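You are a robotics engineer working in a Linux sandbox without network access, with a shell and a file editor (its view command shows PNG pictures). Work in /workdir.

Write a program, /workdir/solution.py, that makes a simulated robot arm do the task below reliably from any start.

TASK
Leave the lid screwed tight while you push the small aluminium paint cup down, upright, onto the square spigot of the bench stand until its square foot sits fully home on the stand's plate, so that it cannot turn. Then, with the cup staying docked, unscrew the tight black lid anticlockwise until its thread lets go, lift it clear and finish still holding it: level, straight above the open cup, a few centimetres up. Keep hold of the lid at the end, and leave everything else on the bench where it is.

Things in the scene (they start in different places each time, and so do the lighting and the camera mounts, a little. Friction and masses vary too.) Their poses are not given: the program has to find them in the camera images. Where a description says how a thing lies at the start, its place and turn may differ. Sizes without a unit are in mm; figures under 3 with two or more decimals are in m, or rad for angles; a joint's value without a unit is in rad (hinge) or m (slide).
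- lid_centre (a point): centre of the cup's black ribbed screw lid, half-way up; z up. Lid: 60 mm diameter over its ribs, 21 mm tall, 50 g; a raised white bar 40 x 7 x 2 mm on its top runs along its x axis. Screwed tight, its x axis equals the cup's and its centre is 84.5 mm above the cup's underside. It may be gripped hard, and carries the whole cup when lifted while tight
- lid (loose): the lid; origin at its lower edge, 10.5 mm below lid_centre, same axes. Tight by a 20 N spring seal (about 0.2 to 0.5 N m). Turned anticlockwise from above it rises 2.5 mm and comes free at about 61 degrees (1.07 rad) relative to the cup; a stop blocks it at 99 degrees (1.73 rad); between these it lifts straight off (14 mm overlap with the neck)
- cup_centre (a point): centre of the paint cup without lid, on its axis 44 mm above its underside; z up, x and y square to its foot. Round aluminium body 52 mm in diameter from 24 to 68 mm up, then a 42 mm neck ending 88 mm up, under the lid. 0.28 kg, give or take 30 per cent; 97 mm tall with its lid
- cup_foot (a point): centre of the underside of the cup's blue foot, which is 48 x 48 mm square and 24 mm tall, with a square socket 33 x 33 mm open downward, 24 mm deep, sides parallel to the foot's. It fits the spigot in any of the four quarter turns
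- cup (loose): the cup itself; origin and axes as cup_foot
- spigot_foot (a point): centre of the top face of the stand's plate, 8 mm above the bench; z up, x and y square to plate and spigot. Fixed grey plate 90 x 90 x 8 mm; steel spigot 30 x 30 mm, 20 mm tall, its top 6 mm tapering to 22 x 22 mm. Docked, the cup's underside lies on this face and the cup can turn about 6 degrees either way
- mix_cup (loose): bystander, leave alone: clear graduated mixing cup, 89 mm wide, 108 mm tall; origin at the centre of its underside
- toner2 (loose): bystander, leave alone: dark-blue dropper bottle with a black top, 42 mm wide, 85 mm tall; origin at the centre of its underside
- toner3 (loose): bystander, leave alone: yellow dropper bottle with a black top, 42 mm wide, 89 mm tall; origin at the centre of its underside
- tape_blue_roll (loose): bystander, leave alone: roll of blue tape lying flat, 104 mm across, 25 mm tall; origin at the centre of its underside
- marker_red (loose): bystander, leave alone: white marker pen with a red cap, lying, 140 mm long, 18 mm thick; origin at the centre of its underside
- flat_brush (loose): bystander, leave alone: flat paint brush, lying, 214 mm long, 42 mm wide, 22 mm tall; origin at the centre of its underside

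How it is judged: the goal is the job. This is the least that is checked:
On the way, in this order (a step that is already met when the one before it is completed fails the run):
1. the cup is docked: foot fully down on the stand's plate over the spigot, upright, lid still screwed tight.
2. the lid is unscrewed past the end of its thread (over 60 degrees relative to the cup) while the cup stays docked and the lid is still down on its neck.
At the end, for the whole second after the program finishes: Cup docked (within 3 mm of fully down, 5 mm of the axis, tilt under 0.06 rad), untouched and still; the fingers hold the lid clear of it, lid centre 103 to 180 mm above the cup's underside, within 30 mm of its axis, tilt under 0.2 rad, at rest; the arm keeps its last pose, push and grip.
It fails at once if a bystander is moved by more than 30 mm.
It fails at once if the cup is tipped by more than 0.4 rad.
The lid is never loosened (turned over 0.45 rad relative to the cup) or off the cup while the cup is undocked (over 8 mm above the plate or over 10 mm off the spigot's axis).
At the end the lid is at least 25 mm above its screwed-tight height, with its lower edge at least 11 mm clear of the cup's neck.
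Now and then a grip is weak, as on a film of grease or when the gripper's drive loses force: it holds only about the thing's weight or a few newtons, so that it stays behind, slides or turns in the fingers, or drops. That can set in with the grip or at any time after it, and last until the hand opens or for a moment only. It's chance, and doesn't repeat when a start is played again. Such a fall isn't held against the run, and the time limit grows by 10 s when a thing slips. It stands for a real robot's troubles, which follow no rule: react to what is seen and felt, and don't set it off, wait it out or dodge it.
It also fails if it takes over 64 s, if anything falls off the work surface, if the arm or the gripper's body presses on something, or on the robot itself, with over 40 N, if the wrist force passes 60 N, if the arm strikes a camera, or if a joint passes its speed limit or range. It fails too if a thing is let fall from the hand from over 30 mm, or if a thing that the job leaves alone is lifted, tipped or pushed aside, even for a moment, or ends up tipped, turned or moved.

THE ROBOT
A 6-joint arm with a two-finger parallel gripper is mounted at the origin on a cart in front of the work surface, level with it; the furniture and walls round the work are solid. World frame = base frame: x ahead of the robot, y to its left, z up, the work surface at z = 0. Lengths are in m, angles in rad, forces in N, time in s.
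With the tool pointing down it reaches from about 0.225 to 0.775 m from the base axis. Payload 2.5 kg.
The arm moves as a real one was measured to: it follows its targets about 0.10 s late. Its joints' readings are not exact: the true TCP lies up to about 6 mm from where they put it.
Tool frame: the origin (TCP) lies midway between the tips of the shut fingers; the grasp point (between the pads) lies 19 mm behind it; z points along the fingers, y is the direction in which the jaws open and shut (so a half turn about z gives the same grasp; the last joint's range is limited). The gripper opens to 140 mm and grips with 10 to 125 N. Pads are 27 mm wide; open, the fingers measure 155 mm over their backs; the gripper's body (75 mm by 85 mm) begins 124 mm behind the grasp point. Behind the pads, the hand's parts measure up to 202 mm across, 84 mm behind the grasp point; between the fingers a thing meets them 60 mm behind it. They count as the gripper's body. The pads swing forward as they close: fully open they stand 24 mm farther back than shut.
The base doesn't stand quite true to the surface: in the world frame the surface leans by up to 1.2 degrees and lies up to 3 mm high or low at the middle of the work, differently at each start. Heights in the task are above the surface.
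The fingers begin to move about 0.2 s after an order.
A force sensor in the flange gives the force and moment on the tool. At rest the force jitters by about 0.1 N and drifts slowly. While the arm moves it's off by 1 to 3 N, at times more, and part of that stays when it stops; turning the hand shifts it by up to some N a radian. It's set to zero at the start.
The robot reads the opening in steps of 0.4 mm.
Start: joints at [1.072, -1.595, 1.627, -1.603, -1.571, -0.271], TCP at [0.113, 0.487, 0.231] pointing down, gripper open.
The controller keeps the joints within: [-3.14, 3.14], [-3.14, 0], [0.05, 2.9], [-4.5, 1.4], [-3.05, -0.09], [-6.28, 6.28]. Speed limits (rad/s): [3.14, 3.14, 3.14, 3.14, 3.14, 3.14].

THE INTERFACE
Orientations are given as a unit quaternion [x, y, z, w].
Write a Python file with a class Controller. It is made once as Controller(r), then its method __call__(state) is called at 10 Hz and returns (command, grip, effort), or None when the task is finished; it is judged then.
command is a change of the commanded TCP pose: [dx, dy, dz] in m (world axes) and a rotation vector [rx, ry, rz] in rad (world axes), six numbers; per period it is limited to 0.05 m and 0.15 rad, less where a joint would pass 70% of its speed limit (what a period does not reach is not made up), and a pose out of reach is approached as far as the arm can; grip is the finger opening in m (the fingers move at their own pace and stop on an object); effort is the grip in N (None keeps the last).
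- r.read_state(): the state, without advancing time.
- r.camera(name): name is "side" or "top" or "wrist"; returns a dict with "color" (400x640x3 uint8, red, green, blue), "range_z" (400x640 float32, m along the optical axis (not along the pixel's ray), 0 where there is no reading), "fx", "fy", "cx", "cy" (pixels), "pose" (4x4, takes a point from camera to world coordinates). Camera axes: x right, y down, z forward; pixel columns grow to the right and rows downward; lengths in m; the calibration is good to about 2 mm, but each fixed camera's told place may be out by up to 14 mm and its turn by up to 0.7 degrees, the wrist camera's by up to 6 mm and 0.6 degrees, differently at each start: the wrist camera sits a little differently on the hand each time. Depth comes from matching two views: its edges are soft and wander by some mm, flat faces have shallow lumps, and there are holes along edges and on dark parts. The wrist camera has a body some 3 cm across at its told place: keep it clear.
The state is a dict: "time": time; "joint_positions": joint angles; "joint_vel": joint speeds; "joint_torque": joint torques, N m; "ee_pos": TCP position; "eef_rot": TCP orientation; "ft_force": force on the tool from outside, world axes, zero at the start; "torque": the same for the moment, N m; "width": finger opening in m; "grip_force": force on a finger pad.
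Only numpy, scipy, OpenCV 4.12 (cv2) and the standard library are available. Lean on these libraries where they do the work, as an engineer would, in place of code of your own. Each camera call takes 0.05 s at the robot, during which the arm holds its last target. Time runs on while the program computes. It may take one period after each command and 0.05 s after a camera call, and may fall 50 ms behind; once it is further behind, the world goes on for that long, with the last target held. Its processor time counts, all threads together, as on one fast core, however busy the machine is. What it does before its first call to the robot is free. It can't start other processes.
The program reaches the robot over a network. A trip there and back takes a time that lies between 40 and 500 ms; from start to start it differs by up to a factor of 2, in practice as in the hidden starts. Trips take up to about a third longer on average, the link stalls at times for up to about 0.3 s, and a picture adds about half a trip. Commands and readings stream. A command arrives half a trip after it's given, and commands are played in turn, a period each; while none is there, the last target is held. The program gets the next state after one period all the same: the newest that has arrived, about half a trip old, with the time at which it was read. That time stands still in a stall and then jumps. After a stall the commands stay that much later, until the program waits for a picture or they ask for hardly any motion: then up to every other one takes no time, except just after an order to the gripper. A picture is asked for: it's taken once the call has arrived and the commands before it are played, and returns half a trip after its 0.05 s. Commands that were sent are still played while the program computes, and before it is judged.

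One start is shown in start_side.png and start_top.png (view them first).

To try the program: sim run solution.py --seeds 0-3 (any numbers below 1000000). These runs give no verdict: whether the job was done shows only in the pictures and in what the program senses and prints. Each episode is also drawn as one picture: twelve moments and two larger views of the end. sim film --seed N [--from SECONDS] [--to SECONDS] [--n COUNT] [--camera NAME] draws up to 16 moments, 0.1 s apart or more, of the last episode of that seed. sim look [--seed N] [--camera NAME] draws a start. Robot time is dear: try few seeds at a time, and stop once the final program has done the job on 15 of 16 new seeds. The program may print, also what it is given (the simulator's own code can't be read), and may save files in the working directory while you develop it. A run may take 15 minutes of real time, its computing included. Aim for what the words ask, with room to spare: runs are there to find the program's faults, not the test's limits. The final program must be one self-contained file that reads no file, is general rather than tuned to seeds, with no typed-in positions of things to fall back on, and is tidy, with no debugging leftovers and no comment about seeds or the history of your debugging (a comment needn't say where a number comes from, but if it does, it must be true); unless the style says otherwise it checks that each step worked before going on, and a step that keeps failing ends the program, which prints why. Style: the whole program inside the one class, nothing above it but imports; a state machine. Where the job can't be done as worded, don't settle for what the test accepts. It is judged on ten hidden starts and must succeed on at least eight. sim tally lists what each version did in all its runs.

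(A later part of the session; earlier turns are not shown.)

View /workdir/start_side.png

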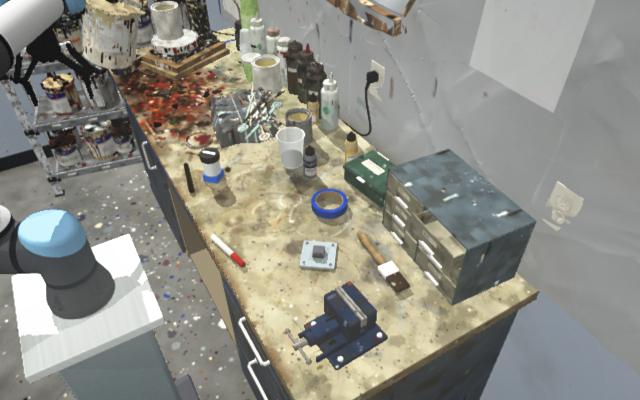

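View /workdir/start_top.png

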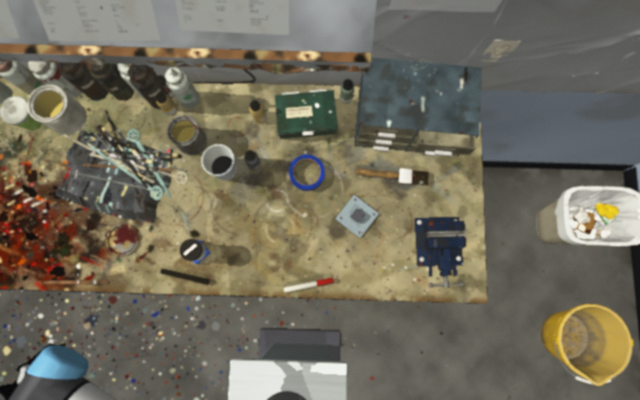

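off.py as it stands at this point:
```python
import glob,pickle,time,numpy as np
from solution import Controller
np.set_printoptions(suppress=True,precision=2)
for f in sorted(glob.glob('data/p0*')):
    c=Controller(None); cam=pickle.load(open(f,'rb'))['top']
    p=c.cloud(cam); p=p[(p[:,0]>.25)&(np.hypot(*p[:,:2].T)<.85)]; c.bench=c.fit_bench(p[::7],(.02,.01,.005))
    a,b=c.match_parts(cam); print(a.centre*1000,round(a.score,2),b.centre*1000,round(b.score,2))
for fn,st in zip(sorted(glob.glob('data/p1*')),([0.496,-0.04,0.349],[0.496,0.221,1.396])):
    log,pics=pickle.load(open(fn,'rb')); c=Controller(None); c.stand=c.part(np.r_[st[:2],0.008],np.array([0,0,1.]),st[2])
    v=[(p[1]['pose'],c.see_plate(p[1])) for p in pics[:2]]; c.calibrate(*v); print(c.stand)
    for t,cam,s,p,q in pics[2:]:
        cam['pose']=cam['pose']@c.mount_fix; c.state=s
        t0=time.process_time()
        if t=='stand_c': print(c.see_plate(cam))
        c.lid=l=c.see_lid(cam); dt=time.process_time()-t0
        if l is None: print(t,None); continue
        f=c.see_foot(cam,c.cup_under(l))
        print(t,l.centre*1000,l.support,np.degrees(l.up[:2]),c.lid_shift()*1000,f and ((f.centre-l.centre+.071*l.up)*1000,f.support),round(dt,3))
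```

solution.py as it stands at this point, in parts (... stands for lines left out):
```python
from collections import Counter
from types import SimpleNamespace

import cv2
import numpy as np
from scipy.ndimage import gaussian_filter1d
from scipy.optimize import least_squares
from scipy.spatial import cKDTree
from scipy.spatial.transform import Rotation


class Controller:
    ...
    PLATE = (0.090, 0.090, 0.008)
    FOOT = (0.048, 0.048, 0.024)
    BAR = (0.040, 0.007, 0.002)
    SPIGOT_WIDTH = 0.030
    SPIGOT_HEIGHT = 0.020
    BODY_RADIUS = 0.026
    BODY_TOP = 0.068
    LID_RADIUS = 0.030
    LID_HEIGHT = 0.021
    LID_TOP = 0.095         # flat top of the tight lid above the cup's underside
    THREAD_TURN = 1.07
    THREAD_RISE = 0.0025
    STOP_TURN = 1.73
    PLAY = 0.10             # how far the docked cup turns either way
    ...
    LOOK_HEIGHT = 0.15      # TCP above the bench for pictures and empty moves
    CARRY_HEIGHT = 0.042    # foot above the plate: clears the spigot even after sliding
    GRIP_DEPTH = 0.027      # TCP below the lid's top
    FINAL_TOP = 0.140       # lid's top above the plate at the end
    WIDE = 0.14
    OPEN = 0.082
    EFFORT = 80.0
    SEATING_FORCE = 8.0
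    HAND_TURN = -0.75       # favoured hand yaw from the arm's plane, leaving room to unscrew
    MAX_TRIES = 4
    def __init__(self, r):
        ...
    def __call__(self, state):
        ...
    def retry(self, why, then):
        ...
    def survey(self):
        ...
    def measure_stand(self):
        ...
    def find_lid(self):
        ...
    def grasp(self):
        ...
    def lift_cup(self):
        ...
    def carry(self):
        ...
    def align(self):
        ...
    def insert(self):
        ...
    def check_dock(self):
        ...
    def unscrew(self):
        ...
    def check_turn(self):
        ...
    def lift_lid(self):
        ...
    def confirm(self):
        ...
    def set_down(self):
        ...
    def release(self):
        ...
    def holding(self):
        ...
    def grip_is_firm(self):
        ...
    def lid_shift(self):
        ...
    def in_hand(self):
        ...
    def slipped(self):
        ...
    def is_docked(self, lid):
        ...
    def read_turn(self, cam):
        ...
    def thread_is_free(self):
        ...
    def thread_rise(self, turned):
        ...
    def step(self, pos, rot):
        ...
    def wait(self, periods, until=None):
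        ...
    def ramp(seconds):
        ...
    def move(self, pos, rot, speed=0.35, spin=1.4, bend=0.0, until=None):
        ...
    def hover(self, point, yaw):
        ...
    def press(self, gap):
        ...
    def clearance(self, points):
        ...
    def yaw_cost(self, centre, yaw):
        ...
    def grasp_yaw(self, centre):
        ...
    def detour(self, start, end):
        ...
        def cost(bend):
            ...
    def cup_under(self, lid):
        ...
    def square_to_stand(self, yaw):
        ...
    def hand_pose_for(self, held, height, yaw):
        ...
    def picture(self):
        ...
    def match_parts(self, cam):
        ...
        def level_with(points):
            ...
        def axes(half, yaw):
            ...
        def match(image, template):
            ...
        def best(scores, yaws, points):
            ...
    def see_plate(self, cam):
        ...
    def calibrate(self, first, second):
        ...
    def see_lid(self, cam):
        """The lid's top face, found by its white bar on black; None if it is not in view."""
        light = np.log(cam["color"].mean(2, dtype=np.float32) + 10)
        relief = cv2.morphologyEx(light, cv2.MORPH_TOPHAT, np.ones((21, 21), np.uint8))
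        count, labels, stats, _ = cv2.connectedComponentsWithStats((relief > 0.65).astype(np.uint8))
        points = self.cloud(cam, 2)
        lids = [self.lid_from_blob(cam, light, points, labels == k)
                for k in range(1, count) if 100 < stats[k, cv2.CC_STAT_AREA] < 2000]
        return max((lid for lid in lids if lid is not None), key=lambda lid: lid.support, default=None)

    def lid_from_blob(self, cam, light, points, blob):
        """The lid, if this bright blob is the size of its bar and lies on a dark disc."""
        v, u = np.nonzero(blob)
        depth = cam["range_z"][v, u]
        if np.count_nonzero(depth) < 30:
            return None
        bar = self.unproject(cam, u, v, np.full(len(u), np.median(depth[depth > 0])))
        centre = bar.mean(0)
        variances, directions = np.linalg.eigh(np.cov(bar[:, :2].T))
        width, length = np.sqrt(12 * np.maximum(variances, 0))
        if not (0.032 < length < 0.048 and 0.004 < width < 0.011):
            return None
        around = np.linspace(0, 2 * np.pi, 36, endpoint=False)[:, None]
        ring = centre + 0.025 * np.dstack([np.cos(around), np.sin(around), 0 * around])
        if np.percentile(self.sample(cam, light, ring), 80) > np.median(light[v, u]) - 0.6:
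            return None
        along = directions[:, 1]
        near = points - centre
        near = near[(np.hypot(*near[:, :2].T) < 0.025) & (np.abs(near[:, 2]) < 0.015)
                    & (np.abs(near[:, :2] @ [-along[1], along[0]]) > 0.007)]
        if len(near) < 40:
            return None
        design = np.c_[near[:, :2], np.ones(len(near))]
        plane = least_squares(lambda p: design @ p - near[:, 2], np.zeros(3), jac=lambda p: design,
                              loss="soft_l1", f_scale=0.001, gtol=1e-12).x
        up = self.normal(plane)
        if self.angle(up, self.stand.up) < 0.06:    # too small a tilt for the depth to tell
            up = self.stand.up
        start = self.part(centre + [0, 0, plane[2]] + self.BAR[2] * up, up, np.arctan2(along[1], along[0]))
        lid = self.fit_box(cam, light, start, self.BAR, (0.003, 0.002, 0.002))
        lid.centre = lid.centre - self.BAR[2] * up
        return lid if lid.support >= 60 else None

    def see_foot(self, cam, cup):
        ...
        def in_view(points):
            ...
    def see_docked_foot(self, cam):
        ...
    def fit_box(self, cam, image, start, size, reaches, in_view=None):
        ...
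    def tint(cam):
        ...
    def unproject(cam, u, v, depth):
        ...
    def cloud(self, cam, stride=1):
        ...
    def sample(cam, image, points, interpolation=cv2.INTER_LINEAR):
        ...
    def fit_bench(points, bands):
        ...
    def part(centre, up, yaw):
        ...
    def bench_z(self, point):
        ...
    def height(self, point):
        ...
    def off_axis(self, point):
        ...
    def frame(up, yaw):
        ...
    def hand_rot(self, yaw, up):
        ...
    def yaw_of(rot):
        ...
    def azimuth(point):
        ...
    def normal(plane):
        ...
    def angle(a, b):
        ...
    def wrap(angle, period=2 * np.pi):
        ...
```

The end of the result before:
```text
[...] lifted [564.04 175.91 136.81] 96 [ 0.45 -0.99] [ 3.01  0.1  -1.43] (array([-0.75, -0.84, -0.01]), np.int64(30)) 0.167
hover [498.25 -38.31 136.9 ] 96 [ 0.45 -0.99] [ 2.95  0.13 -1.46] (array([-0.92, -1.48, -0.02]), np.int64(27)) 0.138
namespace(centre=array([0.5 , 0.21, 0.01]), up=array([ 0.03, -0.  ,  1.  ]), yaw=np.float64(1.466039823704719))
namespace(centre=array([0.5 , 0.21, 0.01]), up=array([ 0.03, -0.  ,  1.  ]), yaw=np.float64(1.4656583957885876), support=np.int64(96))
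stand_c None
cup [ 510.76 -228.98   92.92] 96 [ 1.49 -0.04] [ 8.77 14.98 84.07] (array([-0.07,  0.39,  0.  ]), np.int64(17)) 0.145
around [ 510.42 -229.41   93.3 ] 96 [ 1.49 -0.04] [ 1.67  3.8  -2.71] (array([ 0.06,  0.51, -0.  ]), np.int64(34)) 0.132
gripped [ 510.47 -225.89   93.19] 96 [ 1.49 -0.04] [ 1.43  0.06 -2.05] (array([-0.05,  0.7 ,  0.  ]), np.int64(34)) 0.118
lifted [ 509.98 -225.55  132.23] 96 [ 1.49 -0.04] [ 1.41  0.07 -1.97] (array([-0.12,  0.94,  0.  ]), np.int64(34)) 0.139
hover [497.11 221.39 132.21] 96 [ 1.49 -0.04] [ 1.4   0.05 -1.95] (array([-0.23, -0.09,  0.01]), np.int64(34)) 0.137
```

```bash
cd /workdir; python3 - <<'E'
s=open('solution.py').read()
s=s.replace('''        lids = [self.lid_from_blob(cam, light, points, labels == k)
                for k in range(1, count) if 100 < stats[k, cv2.CC_STAT_AREA] < 2000]
''','''        lids = [self.lid_from_blob(cam, light, points, v, u)
                for v, u in value_indices(labels, ignore_value=0).values() if 100 < len(u) < 2000]
''').replace("count, labels, stats, _ = cv2.connectedComponentsWithStats(","_, labels = cv2.connectedComponents(").replace("import gaussian_filter1d","import gaussian_filter1d, value_indices").replace("points, blob):","points, v, u):").replace("        v, u = np.nonzero(blob)\n","").replace("if this bright blob is","if this blob of bright pixels is")
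open('solution.py','w').write(s)
E
python3 off.py | tail -3
cat > devtail.py <<'E'

import pickle
Base=Controller
class Controller(Base):
    def __init__(s,r):
        super().__init__(r); s.log=[]; s.pics=[]; s.last=None
        np.set_printoptions(suppress=True,precision=2)
    def picture(s):
        cam=yield from super().picture(); s.pics.append((s.name,cam,s.state)); return cam
    def see_lid(s,cam):
        l=super().see_lid(cam)
        if l is None: print('   ',s.name,'no lid',s.state['width'],s.state['grip_force'])
        else:
            s.lid=l; print('    %.1f %s: h %.1f off %.1f tilt %.2f yaw %.2f sup %d shift'%(s.state['time'],s.name,s.height(l.centre)*1e3,s.off_axis(l.centre)*1e3,s.angle(l.up,s.stand.up),l.yaw,l.support),s.lid_shift()*1e3,'w %.1f gf %.0f'%(s.state['width']*1e3,s.state['grip_force']),s.state['ft_force'])
        return l
    def see_foot(s,cam,cup):
        f=super().see_foot(cam,cup)
        print('       foot',f and ((f.centre-cup.centre-.024*cup.up)*1e3,round(float(f.yaw-cup.yaw),3),int(f.support)))
        return f
    def read_turn(s,cam):
        ok=super().read_turn(cam); print('       turned %.3f'%s.turned); return ok
    def hook(s,st,out): return out
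    def __call__(s,st):
        try: out=s.hook(st,super().__call__(st))
        except Exception:
            s.dump(); raise
        s.log.append(dict(st,name=s.name,p=s.pos.copy(),q=s.rot.as_quat()))
        if out is None or st['time']>60 and len(s.log)%10==0: s.dump()
        return out
    def dump(s):
        f='data/r_%d_%d.pkl'%(s.stand.centre[0]*1e3,s.stand.centre[1]*1e3); print(f)
        pickle.dump((s.log,s.pics),open(f,'wb'))
E
cat solution.py devtail.py > dev.py; sim run dev.py --seeds 0-1
```

```text
gripped [ 510.47 -225.89   93.19] 96 [ 1.49 -0.04] [ 1.43  0.06 -2.05] (array([-0.05,  0.7 ,  0.  ]), np.int64(34)) 0.135
lifted [ 509.98 -225.55  132.23] 96 [ 1.49 -0.04] [ 1.41  0.07 -1.97] (array([-0.12,  0.94,  0.  ]), np.int64(34)) 0.105
hover [497.11 221.39 132.21] 96 [ 1.49 -0.04] [ 1.4   0.05 -1.95] (array([-0.23, -0.09,  0.01]), np.int64(34)) 0.109
seed 0: ran (29.72 s, 0.08 s of it while the program computed)
  peaks (forces smoothed over 0.04 s; joint_speed as a share of its limit): {'wrist_N': 12.67, 'joint_speed': 0.42}
  printed:
        7.4 find_lid: h 86.3 off 229.4 tilt 0.00 yaw 1.33 sup 96 shift [ 0.02  2.29 82.68] w 139.9 gf 0 [  6.14 -11.94  -0.34]
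        lift_cup no lid 0.0 0.0
    10.9 s, lift_cup: the cup stayed behind; going to release.
        12.6 find_lid: h 86.2 off 229.4 tilt 0.00 yaw 1.14 sup 96 shift [ 1.11  0.61 82.76] w 139.9 gf 0 [  6.07 -11.38  -0.65]
        16.0 lift_cup: h 136.0 off 229.2 tilt 0.00 yaw 1.14 sup 96 shift [0.26 0.11 0.59] w 53.7 gf 80 [  6.57 -11.29  -4.78]
        18.5 align: h 137.1 off 0.1 tilt 0.00 yaw -2.80 sup 96 shift [0.21 0.12 0.57] w 53.7 gf 80 [  1.49 -16.1   -4.23]
           foot (array([-0.49,  0.64,  0.01]), 0.019, 32)
        22.8 check_dock: h 95.2 off 0.6 tilt 0.00 yaw -2.79 sup 96 shift [0.32 0.17 0.49] w 53.7 gf 81 [ -0.08 -16.2    6.15]
           foot (array([0.06, 0.26, 0.  ]), 0.022, 32)
           turned -0.017
        25.9 check_turn: h 97.7 off 0.6 tilt 0.00 yaw 1.84 sup 96 shift [0.24 0.08 0.49] w 53.7 gf 81 [ 6.31 -4.52  4.87]
           foot (array([-0.35, -0.2 , -0.  ]), 0.113, 32)
           turned 1.385
        28.4 confirm: h 139.5 off 0.3 tilt 0.00 yaw 1.84 sup 96 shift [0.21 0.1  0.57] w 53.7 gf 80 [ 6.4  -5.8  -0.92]
           foot (array([-0.12,  0.03,  0.  ]), 0.111, 32)
    Done at 28.4 s: the cup is docked and the lid held above it.
    data/r_487_-37.pkl
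seed 1: ran (27.13 s, 0.16 s of it while the program computed)
  peaks (forces smoothed over 0.04 s; joint_speed as a share of its limit): {'wrist_N': 13.96, 'joint_speed': 0.42}
  printed:
        7.9 find_lid: h 88.2 off 436.2 tilt 0.00 yaw 2.70 sup 96 shift [ 0.03 -4.71 80.76] w 139.9 gf 0 [-8.59  6.84  0.11]
        11.5 lift_cup: h 136.0 off 436.4 tilt 0.00 yaw 2.71 sup 96 shift [0.36 0.02 0.62] w 54.4 gf 80 [-8.8   6.27 -3.77]
        15.8 align: h 137.0 off 0.1 tilt 0.00 yaw 3.04 sup 96 shift [0.38 0.01 0.59] w 54.4 gf 80 [-9.11  3.97 -3.42]
           foot (array([-0.4 ,  1.03,  0.01]), 0.001, 28)
        20.1 check_dock: h 95.5 off 0.6 tilt 0.00 yaw 3.04 sup 96 shift [0.4  0.02 0.61] w 54.4 gf 81 [-8.68  3.72  5.01]
           foot (array([ 0.11,  0.32, -0.  ]), -0.001, 32)
           turned 0.003
        23.2 check_turn: h 97.8 off 0.5 tilt 0.00 yaw 1.40 sup 96 shift [ 0.36 -0.01  0.6 ] w 54.4 gf 81 [-5.4  -0.01  4.83]
           foot (array([-0.58, -0.67,  0.01]), 0.114, 26)
           turned 1.386
        25.7 confirm: h 139.7 off 0.1 tilt 0.00 yaw 1.40 sup 96 shift [ 0.4  -0.01  0.56] w 54.4 gf 80 [-3.46 -0.64 -0.91]
           foot (array([-0.62, -0.32,  0.02]), 0.106, 27)
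    Done at 25.7 s: the cup is docked and the lid held above it.
    data/r_504_207.pkl
seed 0 drawn, picture: /workdir/pics/film_14_0.png
seed 1 drawn, picture: /workdir/pics/film_14_1.png
2 run
```

View /workdir/pics/film_14_0.png

```bash
cd /workdir; cat > trace.py <<'E'
import pickle,sys,numpy as np
np.set_printoptions(suppress=True,precision=2,linewidth=200)
log,pics=pickle.load(open(sys.argv[1],'rb'))
for l in log:
    if float(sys.argv[2])<=l['time']<=float(sys.argv[3]): print('%.2f %s w%.1f g%.0f'%(l['time'],l['name'],l['width']*1e3,l['grip_force']),l['ft_force'].round(1),l['torque'],(l['p']*1e3).round(1),(l['ee_pos']*1e3).round(1))
E
python3 trace.py data/r_487_-37.pkl 8.5 11.5;python3 trace.py data/r_487_-37.pkl 18.5 29
```

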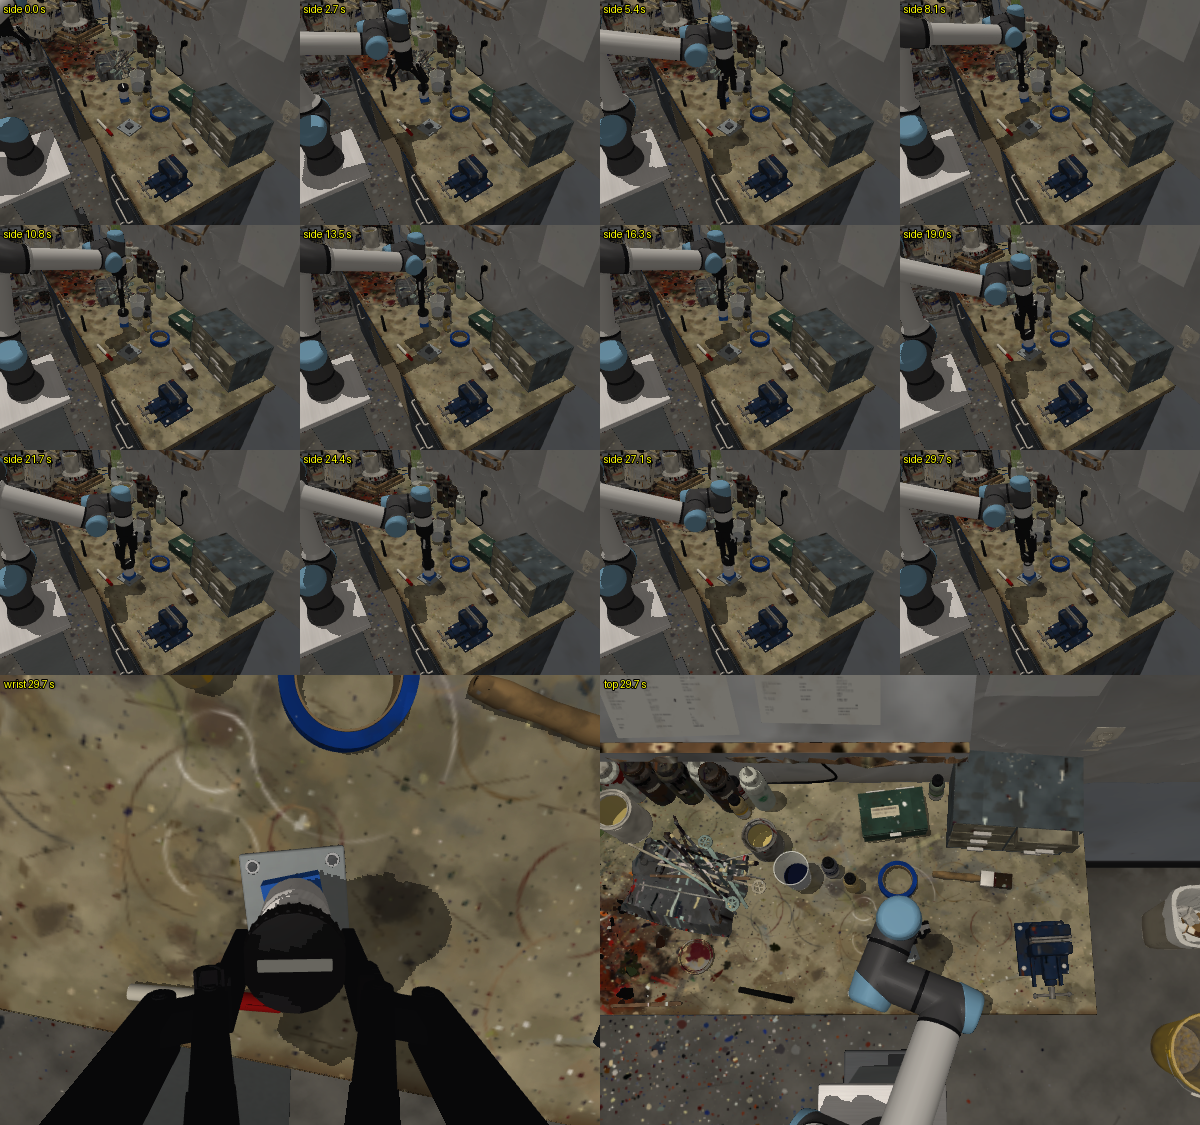

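```text
8.53 grasp w82.0 g0 [  6.3 -11.   -0.1] [-0.4  -0.24 -0.12] [564.  178.1  73.3] [564.3 177.7  96.8]
8.63 grasp w82.0 g0 [  6.3 -12.5  -0.6] [-0.41 -0.22 -0.12] [564.  178.1  71. ] [564.1 177.8  87.5]
8.74 grasp w82.0 g0 [  6.6 -11.6   0.1] [-0.4  -0.23 -0.12] [564.  178.1  71. ] [564.  178.   78.8]
8.83 grasp w82.0 g0 [  6.  -11.5  -0.5] [-0.4  -0.21 -0.1 ] [564.  178.1  71. ] [563.9 178.1  73.8]
8.93 grasp w82.0 g0 [  5.7 -11.7  -0. ] [-0.41 -0.22 -0.12] [564.  178.1  71. ] [563.9 178.1  71.4]
9.03 grasp w82.0 g0 [  6.  -11.9   0.4] [-0.42 -0.22 -0.13] [564.  178.1  71. ] [563.9 178.1  71. ]
9.14 grasp w82.0 g0 [  5.9 -11.7   0.5] [-0.42 -0.22 -0.11] [564.  178.1  71. ] [564.  178.1  71. ]
9.24 grasp w82.0 g0 [  5.9 -11.9   0.3] [-0.42 -0.22 -0.12] [564.  178.1  71. ] [564.  178.1  71. ]
9.34 grasp w59.7 g0 [  6.1 -11.8   0.1] [-0.43 -0.22 -0.12] [564.  178.1  71. ] [564.  178.1  71. ]
9.44 grasp w54.4 g79 [  4.4 -12.1   7.2] [-0.55  0.25 -0.1 ] [564.  178.1  71. ] [564.3 178.1  71.6]
9.54 lift_cup w54.1 g77 [  6.2 -11.5   3.2] [-0.36 -0.26 -0.06] [564.  178.1  73.2] [564.3 178.1  71.6]
9.63 lift_cup w56.3 g23 [  6.7 -11.8   0.1] [-0.38 -0.45 -0.13] [564. 178.  79.] [564.2 178.1  71.3]
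9.73 lift_cup w56.7 g16 [  6.9 -11.7  -0.8] [-0.37 -0.52 -0.13] [564.1 177.8  87.1] [564.1 178.1  71.3]
9.84 lift_cup w56.7 g15 [  6.6 -11.2  -1.8] [-0.23 -0.32 -0.13] [564.2 177.7  96.4] [563.8 178.1  72.9]
9.94 lift_cup w56.7 g14 [  6.3 -10.8  -2.7] [-0.28 -0.29 -0.13] [564.3 177.5 105.7] [563.9 178.   77.7]
10.03 lift_cup w56.7 g13 [  6.5 -10.2  -2.9] [-0.3  -0.27 -0.13] [564.3 177.4 113.8] [564.  177.9  84.5]
10.13 lift_cup w56.3 g9 [  6.9 -11.2  -2.5] [-0.36 -0.25 -0.12] [564.4 177.3 119.5] [564.1 177.8  93.4]
10.23 lift_cup w17.8 g0 [  5.5 -11.1  -0.4] [-0.43 -0.22 -0.12] [564.4 177.2 121.7] [564.3 177.6 102.8]
10.34 lift_cup w0.0 g0 [  6.  -11.9  -0.6] [-0.42 -0.21 -0.12] [564.4 177.2 121.7] [564.4 177.4 111.8]
10.43 lift_cup w0.0 g0 [  6.5 -11.6  -0.2] [-0.41 -0.21 -0.13] [564.4 177.2 121.7] [564.5 177.3 117.6]
10.54 lift_cup w0.0 g0 [  6.4 -11.7  -0.1] [-0.42 -0.2  -0.12] [564.4 177.2 121.7] [564.5 177.3 121.1]
10.63 release w0.0 g0 [  6.3 -11.8  -0.3] [-0.42 -0.23 -0.12] [564.4 177.2 121.7] [564.4 177.2 121.7]
10.97 release w0.0 g0 [  6.1 -11.6  -0.3] [-0.41 -0.22 -0.13] [564.4 177.2 121.7] [564.4 177.2 121.7]
11.07 release w0.0 g0 [  6.2 -11.5  -0.5] [-0.42 -0.22 -0.13] [564.4 177.2 121.7] [564.4 177.2 121.7]
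11.18 release w0.0 g0 [  6.1 -11.7  -0.6] [-0.41 -0.21 -0.12] [564.4 177.2 121.7] [564.4 177.2 121.7]
11.28 release w22.3 g0 [  6.  -11.6  -0.5] [-0.4  -0.23 -0.12] [564.4 177.2 121.7] [564.4 177.2 121.7]
11.37 release w45.4 g0 [  6.  -11.6  -0.3] [-0.41 -0.23 -0.13] [564.4 177.2 121.7] [564.4 177.2 121.7]
11.47 release w70.3 g0 [  6.  -11.6  -0.4] [-0.41 -0.23 -0.13] [564.4 177.2 121.7] [564.4 177.2 121.7]
18.63 align w53.7 g80 [  1.6 -16.2  -4.7] [-0.57 -0.07 -0.17] [488.7 -39.  112.8] [488.4 -39.  119.2]
18.73 align w53.7 g80 [  1.3 -16.   -4.1] [-0.55 -0.07 -0.15] [488.7 -39.  107.2] [488.5 -39.  118.7]
18.82 align w53.7 g80 [  1.3 -15.4  -3.7] [-0.55 -0.06 -0.15] [488.8 -39.  102.4] [488.5 -39.  116.3]
18.93 align w53.7 g80 [  1.9 -16.3  -3.6] [-0.56 -0.08 -0.16] [488.8 -39.  100.4] [488.5 -39.  111.7]
19.03 insert w53.7 g80 [  1.3 -16.2  -3.8] [-0.55 -0.05 -0.16] [488.8 -39.  100.4] [488.5 -38.9 106. ]
19.12 insert w53.7 g80 [  1.1 -16.4  -3.8] [-0.52 -0.05 -0.15] [488.8 -39.  100.4] [488.4 -38.8 102.2]
19.23 insert w53.7 g80 [  1.3 -15.9  -3.7] [-0.53 -0.04 -0.17] [488.8 -39.  100.4] [488.4 -38.8 100.4]
19.33 insert w53.7 g80 [  1.2 -16.   -4.1] [-0.53 -0.05 -0.15] [488.8 -38.9  99.4] [488.5 -38.8 100.1]
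19.43 insert w53.7 g80 [  1.3 -15.9  -3.7] [-0.53 -0.05 -0.16] [488.8 -38.9  98.4] [488.5 -38.8 100.1]
19.52 insert w53.7 g80 [  1.6 -16.3  -3.7] [-0.53 -0.04 -0.16] [488.7 -38.9  97.4] [488.5 -38.8  99.9]
19.63 insert w53.7 g80 [  1.6 -15.6  -3.6] [-0.53 -0.06 -0.17] [488.7 -38.9  96.4] [488.5 -38.8  99. ]
19.73 insert w53.7 g80 [  1.3 -16.1  -3.4] [-0.53 -0.07 -0.17] [488.7 -38.9  95.4] [488.5 -38.8  98.1]
19.82 insert w53.7 g80 [  1.2 -16.3  -3.8] [-0.53 -0.06 -0.16] [488.7 -38.9  94.4] [488.5 -38.8  97.1]
19.93 insert w53.7 g80 [  1.4 -16.   -3.8] [-0.54 -0.06 -0.16] [488.7 -38.8  93.4] [488.5 -38.8  96. ]
20.03 insert w53.7 g80 [  1.5 -16.2  -3.7] [-0.53 -0.06 -0.16] [488.7 -38.8  92.4] [488.5 -38.8  95. ]
20.13 insert w53.7 g80 [  1.5 -16.1  -3.5] [-0.54 -0.04 -0.16] [488.7 -38.8  91.4] [488.4 -38.7  94. ]
20.23 insert w53.7 g80 [  1.3 -16.3  -3.9] [-0.53 -0.05 -0.17] [488.7 -38.8  90.4] [488.4 -38.7  93. ]
20.33 insert w53.7 g80 [  1.6 -16.3  -3.7] [-0.54 -0.06 -0.16] [488.7 -38.8  89.4] [488.4 -38.7  92. ]
20.42 insert w53.7 g80 [  1.6 -16.4  -3.7] [-0.55 -0.05 -0.17] [488.7 -38.7  88.4] [488.4 -38.7  91.2]
20.53 insert w53.7 g80 [  1.9 -16.3  -3.7] [-0.54 -0.05 -0.17] [488.7 -38.7  87.4] [488.4 -38.7  90. ]
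20.63 insert w53.7 g80 [  1.8 -16.4  -4. ] [-0.52 -0.06 -0.17] [488.7 -38.7  86.4] [488.4 -38.6  89. ]
20.73 insert w53.7 g80 [  1.4 -16.   -4. ] [-0.54 -0.05 -0.16] [488.7 -38.7  85.4] [488.4 -38.6  88.1]
20.82 insert w53.7 g80 [  1.3 -16.4  -3.5] [-0.54 -0.05 -0.15] [488.6 -38.7  84.4] [488.4 -38.6  87.1]
20.93 insert w53.7 g80 [  1.2 -16.3  -4.1] [-0.54 -0.04 -0.14] [488.6 -38.7  83.4] [488.4 -38.6  86. ]
21.02 insert w53.7 g80 [  1.3 -16.   -3.7] [-0.54 -0.06 -0.16] [488.6 -38.6  82.5] [488.4 -38.6  85.1]
21.12 insert w53.7 g80 [  1.4 -16.1  -3.6] [-0.55 -0.05 -0.16] [488.6 -38.6  81.5] [488.4 -38.6  84.1]
21.23 insert w53.7 g80 [  1.9 -16.4  -3.5] [-0.55 -0.06 -0.16] [488.6 -38.6  80.5] [488.4 -38.5  83.1]
21.32 insert w53.7 g80 [  1.4 -16.1  -3.7] [-0.53 -0.04 -0.15] [488.6 -38.6  79.5] [488.3 -38.5  82.1]
21.43 insert w53.7 g80 [  1.5 -15.9  -3.7] [-0.53 -0.05 -0.17] [488.6 -38.6  79.1] [488.3 -38.5  81. ]
21.53 insert w53.7 g80 [  1.2 -15.7  -3.7] [-0.52 -0.05 -0.16] [488.6 -38.6  78.7] [488.3 -38.5  80. ]
21.62 insert w53.7 g80 [  1.6 -16.1  -4.1] [-0.54 -0.04 -0.16] [488.6 -38.6  78.3] [488.3 -38.5  79.2]
21.73 insert w53.7 g80 [  1.6 -16.1  -3.7] [-0.52 -0.04 -0.15] [488.6 -38.6  77.9] [488.3 -38.5  78.7]
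21.82 insert w53.7 g80 [  1.9 -16.   -3.9] [-0.53 -0.05 -0.15] [488.6 -38.6  77.5] [488.3 -38.5  78.3]
21.93 insert w53.7 g80 [  1.6 -16.   -3.5] [-0.53 -0.07 -0.15] [488.6 -38.5  77.1] [488.3 -38.5  77.9]
22.02 insert w53.7 g80 [  1.1 -16.6  -0.8] [-0.69  0.09 -0.16] [488.6 -38.5  76.7] [488.4 -38.5  77.6]
22.13 insert w53.7 g81 [  0.4 -17.3   2.8] [-0.86  0.33 -0.15] [488.6 -38.5  76.3] [488.6 -38.7  77.4]
22.23 insert w53.7 g81 [ -1.1 -16.6   7.1] [-0.67  0.83 -0.14] [488.6 -38.5  76.9] [488.7 -38.8  77.3]
22.32 check_dock w53.7 g81 [ -2.1 -16.   11.4] [-0.49  1.14 -0.15] [488.6 -38.5  76.9] [488.8 -38.8  77.2]
22.43 check_dock w53.7 g82 [ -1.9 -15.8  11.6] [-0.45  1.15 -0.15] [488.6 -38.5  76.9] [488.9 -38.8  77.1]
22.52 check_dock w53.7 g81 [ -0.4 -16.4   6.5] [-0.62  0.58 -0.15] [488.6 -38.5  76.9] [488.8 -38.7  77.3]
22.62 unscrew w53.7 g81 [ -0.1 -16.6   6.4] [-0.66  0.49 -0.15] [488.6 -38.5  76.9] [488.8 -38.7  77.3]
22.93 unscrew w53.7 g81 [ -0.1 -16.4   6.3] [-0.64  0.49 -0.14] [488.6 -38.5  76.9] [488.8 -38.7  77.3]
23.02 unscrew w53.7 g81 [ -0.  -16.5   6.3] [-0.63  0.41 -0.2 ] [488.6 -38.5  76.9] [488.8 -38.7  77.3]
23.13 unscrew w53.7 g81 [  1.2 -16.3   5.8] [-0.56  0.13 -0.19] [488.6 -38.5  76.9] [488.9 -38.7  77.3]
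23.23 unscrew w53.7 g81 [  1.4 -15.9   5.8] [-0.51 -0.01 -0.21] [488.5 -38.5  77. ] [488.9 -38.7  77.3]
23.32 unscrew w53.7 g81 [  0.6 -16.    6.2] [-0.55  0.39 -0.26] [488.5 -38.5  77.2] [488.9 -38.7  77.3]
23.43 unscrew w53.7 g81 [  0.3 -15.6   7.2] [-0.46  0.6  -0.41] [488.5 -38.6  77.3] [488.7 -38.7  77.3]
23.53 unscrew w53.7 g81 [  2.1 -14.8   5.2] [-0.42  0.23 -0.38] [488.5 -38.6  77.5] [488.8 -38.7  77.5]
23.63 unscrew w53.7 g81 [  3.1 -14.9   5.2] [-0.37  0.05 -0.32] [488.5 -38.6  77.7] [488.8 -38.6  77.6]
23.73 unscrew w53.7 g81 [  3.7 -14.6   5.4] [-0.35 -0.13 -0.4 ] [488.4 -38.6  77.9] [488.8 -38.6  77.8]
23.81 unscrew w53.7 g81 [  4.8 -13.6   4.7] [-0.23 -0.11 -0.32] [488.4 -38.6  78.1] [488.8 -38.6  77.9]
23.93 unscrew w53.7 g81 [  5.8 -13.4   4.2] [-0.22 -0.26 -0.33] [488.4 -38.6  78.3] [488.8 -38.6  78.1]
24.03 unscrew w53.7 g81 [  5.2 -12.8   4.1] [-0.24 -0.25 -0.32] [488.4 -38.6  78.5] [488.8 -38.6  78.3]
24.06 unscrew w53.7 g81 [  5.3 -12.6   3.6] [-0.25 -0.24 -0.28] [488.4 -38.6  78.7] [488.8 -38.6  78.4]
24.06 unscrew w53.7 g81 [  5.3 -12.6   3.6] [-0.25 -0.24 -0.28] [488.3 -38.7  78.9] [488.8 -38.6  78.4]
24.33 unscrew w53.7 g81 [  6.4 -12.4   4.3] [-0.32 -0.24 -0.21] [488.3 -38.7  79.1] [488.7 -38.7  78.7]
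24.43 unscrew w53.7 g81 [  6.3 -12.1   4.7] [-0.27 -0.26 -0.3 ] [488.3 -38.7  79.3] [488.7 -38.7  78.7]
24.53 unscrew w53.7 g81 [  6.7 -11.6   4.3] [-0.24 -0.35 -0.26] [488.3 -38.7  79.4] [488.7 -38.7  78.9]
24.63 unscrew w53.7 g81 [  6.8 -10.2   3.2] [-0.24 -0.34 -0.24] [488.3 -38.8  79.4] [488.6 -38.7  79. ]
24.73 unscrew w53.7 g81 [ 6.3 -9.9  3.2] [-0.17 -0.33 -0.21] [488.3 -38.8  79.4] [488.6 -38.7  79.2]
24.82 unscrew w53.7 g81 [ 7.2 -8.8  2.2] [-0.08 -0.33 -0.21] [488.3 -38.8  79.4] [488.6 -38.7  79.4]
24.93 unscrew w53.7 g81 [ 7.2 -7.7  3.2] [-0.01 -0.32 -0.17] [488.3 -38.8  79.4] [488.6 -38.7  79.6]
25.03 unscrew w53.7 g81 [ 7.2 -7.   3.6] [ 0.08 -0.23 -0.17] [488.3 -38.8  79.4] [488.6 -38.7  79.7]
25.13 unscrew w53.7 g81 [ 7.  -6.6  4.3] [ 0.1  -0.24 -0.16] [488.3 -38.8  79.4] [488.6 -38.7  79.7]
25.23 unscrew w53.7 g81 [ 7.3 -7.   4.6] [ 0.12 -0.23 -0.16] [488.3 -38.8  79.4] [488.6 -38.8  79.7]
25.32 check_turn w53.7 g81 [ 6.5 -5.7  4.6] [ 0.12 -0.22 -0.12] [488.3 -38.8  79.4] [488.6 -38.8  79.7]
25.43 check_turn w53.7 g81 [ 6.5 -5.   4.5] [ 0.12 -0.19 -0.15] [488.3 -38.8  79.4] [488.6 -38.8  79.7]
25.52 check_turn w53.7 g81 [ 6.6 -5.1  4.4] [ 0.12 -0.18 -0.13] [488.3 -38.8  79.4] [488.6 -38.8  79.7]
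25.62 lift_lid w53.7 g81 [ 6.4 -5.1  4.6] [ 0.11 -0.17 -0.12] [488.3 -38.8  79.8] [488.6 -38.8  79.7]
26.04 lift_lid w53.7 g81 [ 6.3 -4.7  5. ] [ 0.16 -0.14 -0.14] [488.3 -38.8  80.8] [488.5 -38.8  79.7]
26.14 lift_lid w53.7 g81 [ 6.5 -4.8  4.1] [ 0.13 -0.18 -0.14] [488.3 -38.9  82.5] [488.5 -38.8  79.8]
26.25 lift_lid w53.7 g81 [ 6.8 -5.1  2.1] [ 0.02 -0.27 -0.09] [488.3 -38.9  84.7] [488.5 -38.8  80.3]
26.34 lift_lid w53.7 g80 [ 6.5 -6.  -1. ] [-0.22 -0.22 -0.07] [488.3 -39.   87.4] [488.3 -38.8  81.2]
26.45 lift_lid w53.7 g80 [ 6.5 -6.  -0.9] [-0.23 -0.22 -0.07] [488.4 -39.   90.4] [488.3 -38.9  83. ]
26.55 lift_lid w53.7 g80 [ 6.5 -5.8 -1.4] [-0.21 -0.21 -0.06] [488.4 -39.1  93.6] [488.3 -38.9  85.1]
26.64 lift_lid w53.7 g80 [ 6.4 -5.6 -1.2] [-0.22 -0.21 -0.06] [488.4 -39.1  97. ] [488.3 -38.9  87.5]
26.74 lift_lid w53.7 g80 [ 6.3 -6.  -1.1] [-0.22 -0.23 -0.06] [488.4 -39.2 100.5] [488.3 -39.   90.4]
26.85 lift_lid w53.7 g80 [ 5.6 -5.8 -1.1] [-0.23 -0.22 -0.08] [488.5 -39.2 104.1] [488.4 -39.   94. ]
26.92 lift_lid w53.7 g80 [ 6.5 -5.5 -1.2] [-0.21 -0.22 -0.07] [488.5 -39.3 107.5] [488.4 -39.1  96.3]
26.92 lift_lid w53.7 g80 [ 6.5 -5.5 -1.2] [-0.21 -0.22 -0.07] [488.5 -39.4 110.7] [488.4 -39.1  96.3]
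27.14 lift_lid w53.7 g80 [ 6.6 -6.  -0.7] [-0.21 -0.22 -0.08] [488.5 -39.4 113.7] [488.5 -39.3 103.5]
27.25 lift_lid w53.7 g80 [ 6.8 -5.8 -1.8] [-0.21 -0.22 -0.08] [488.6 -39.5 116.4] [488.4 -39.2 104.2]
27.35 lift_lid w53.7 g80 [ 6.6 -5.6 -1.4] [-0.22 -0.21 -0.09] [488.6 -39.5 118.6] [488.4 -39.3 106.7]
27.45 lift_lid w53.7 g80 [ 6.6 -5.7 -0.5] [-0.22 -0.21 -0.08] [488.6 -39.5 120.2] [488.5 -39.3 110. ]
27.54 lift_lid w53.7 g80 [ 6.7 -5.6 -0.8] [-0.22 -0.22 -0.07] [488.6 -39.5 121.3] [488.5 -39.4 112.7]
27.65 lift_lid w53.7 g80 [ 6.3 -5.8 -0.9] [-0.22 -0.19 -0.06] [488.6 -39.6 121.7] [488.5 -39.4 115.7]
27.74 lift_lid w53.7 g80 [ 6.3 -5.9 -1. ] [-0.22 -0.22 -0.06] [488.2 -39.1 121.7] [488.6 -39.5 117.8]
27.85 confirm w53.7 g80 [ 5.9 -5.7 -0.7] [-0.21 -0.21 -0.05] [488.2 -39.1 121.7] [488.6 -39.5 119.8]
27.95 confirm w53.7 g80 [ 6.3 -6.  -0.6] [-0.23 -0.2  -0.07] [488.2 -39.1 121.7] [488.6 -39.5 121. ]
28.04 confirm w53.7 g80 [ 6.5 -5.9 -0.6] [-0.23 -0.23 -0.07] [488.2 -39.1 121.7] [488.6 -39.5 121.5]
28.15 done w53.7 g80 [ 6.6 -5.7 -1.3] [-0.21 -0.21 -0.08] [488.2 -39.1 121.7] [488.3 -39.2 121.7]
```

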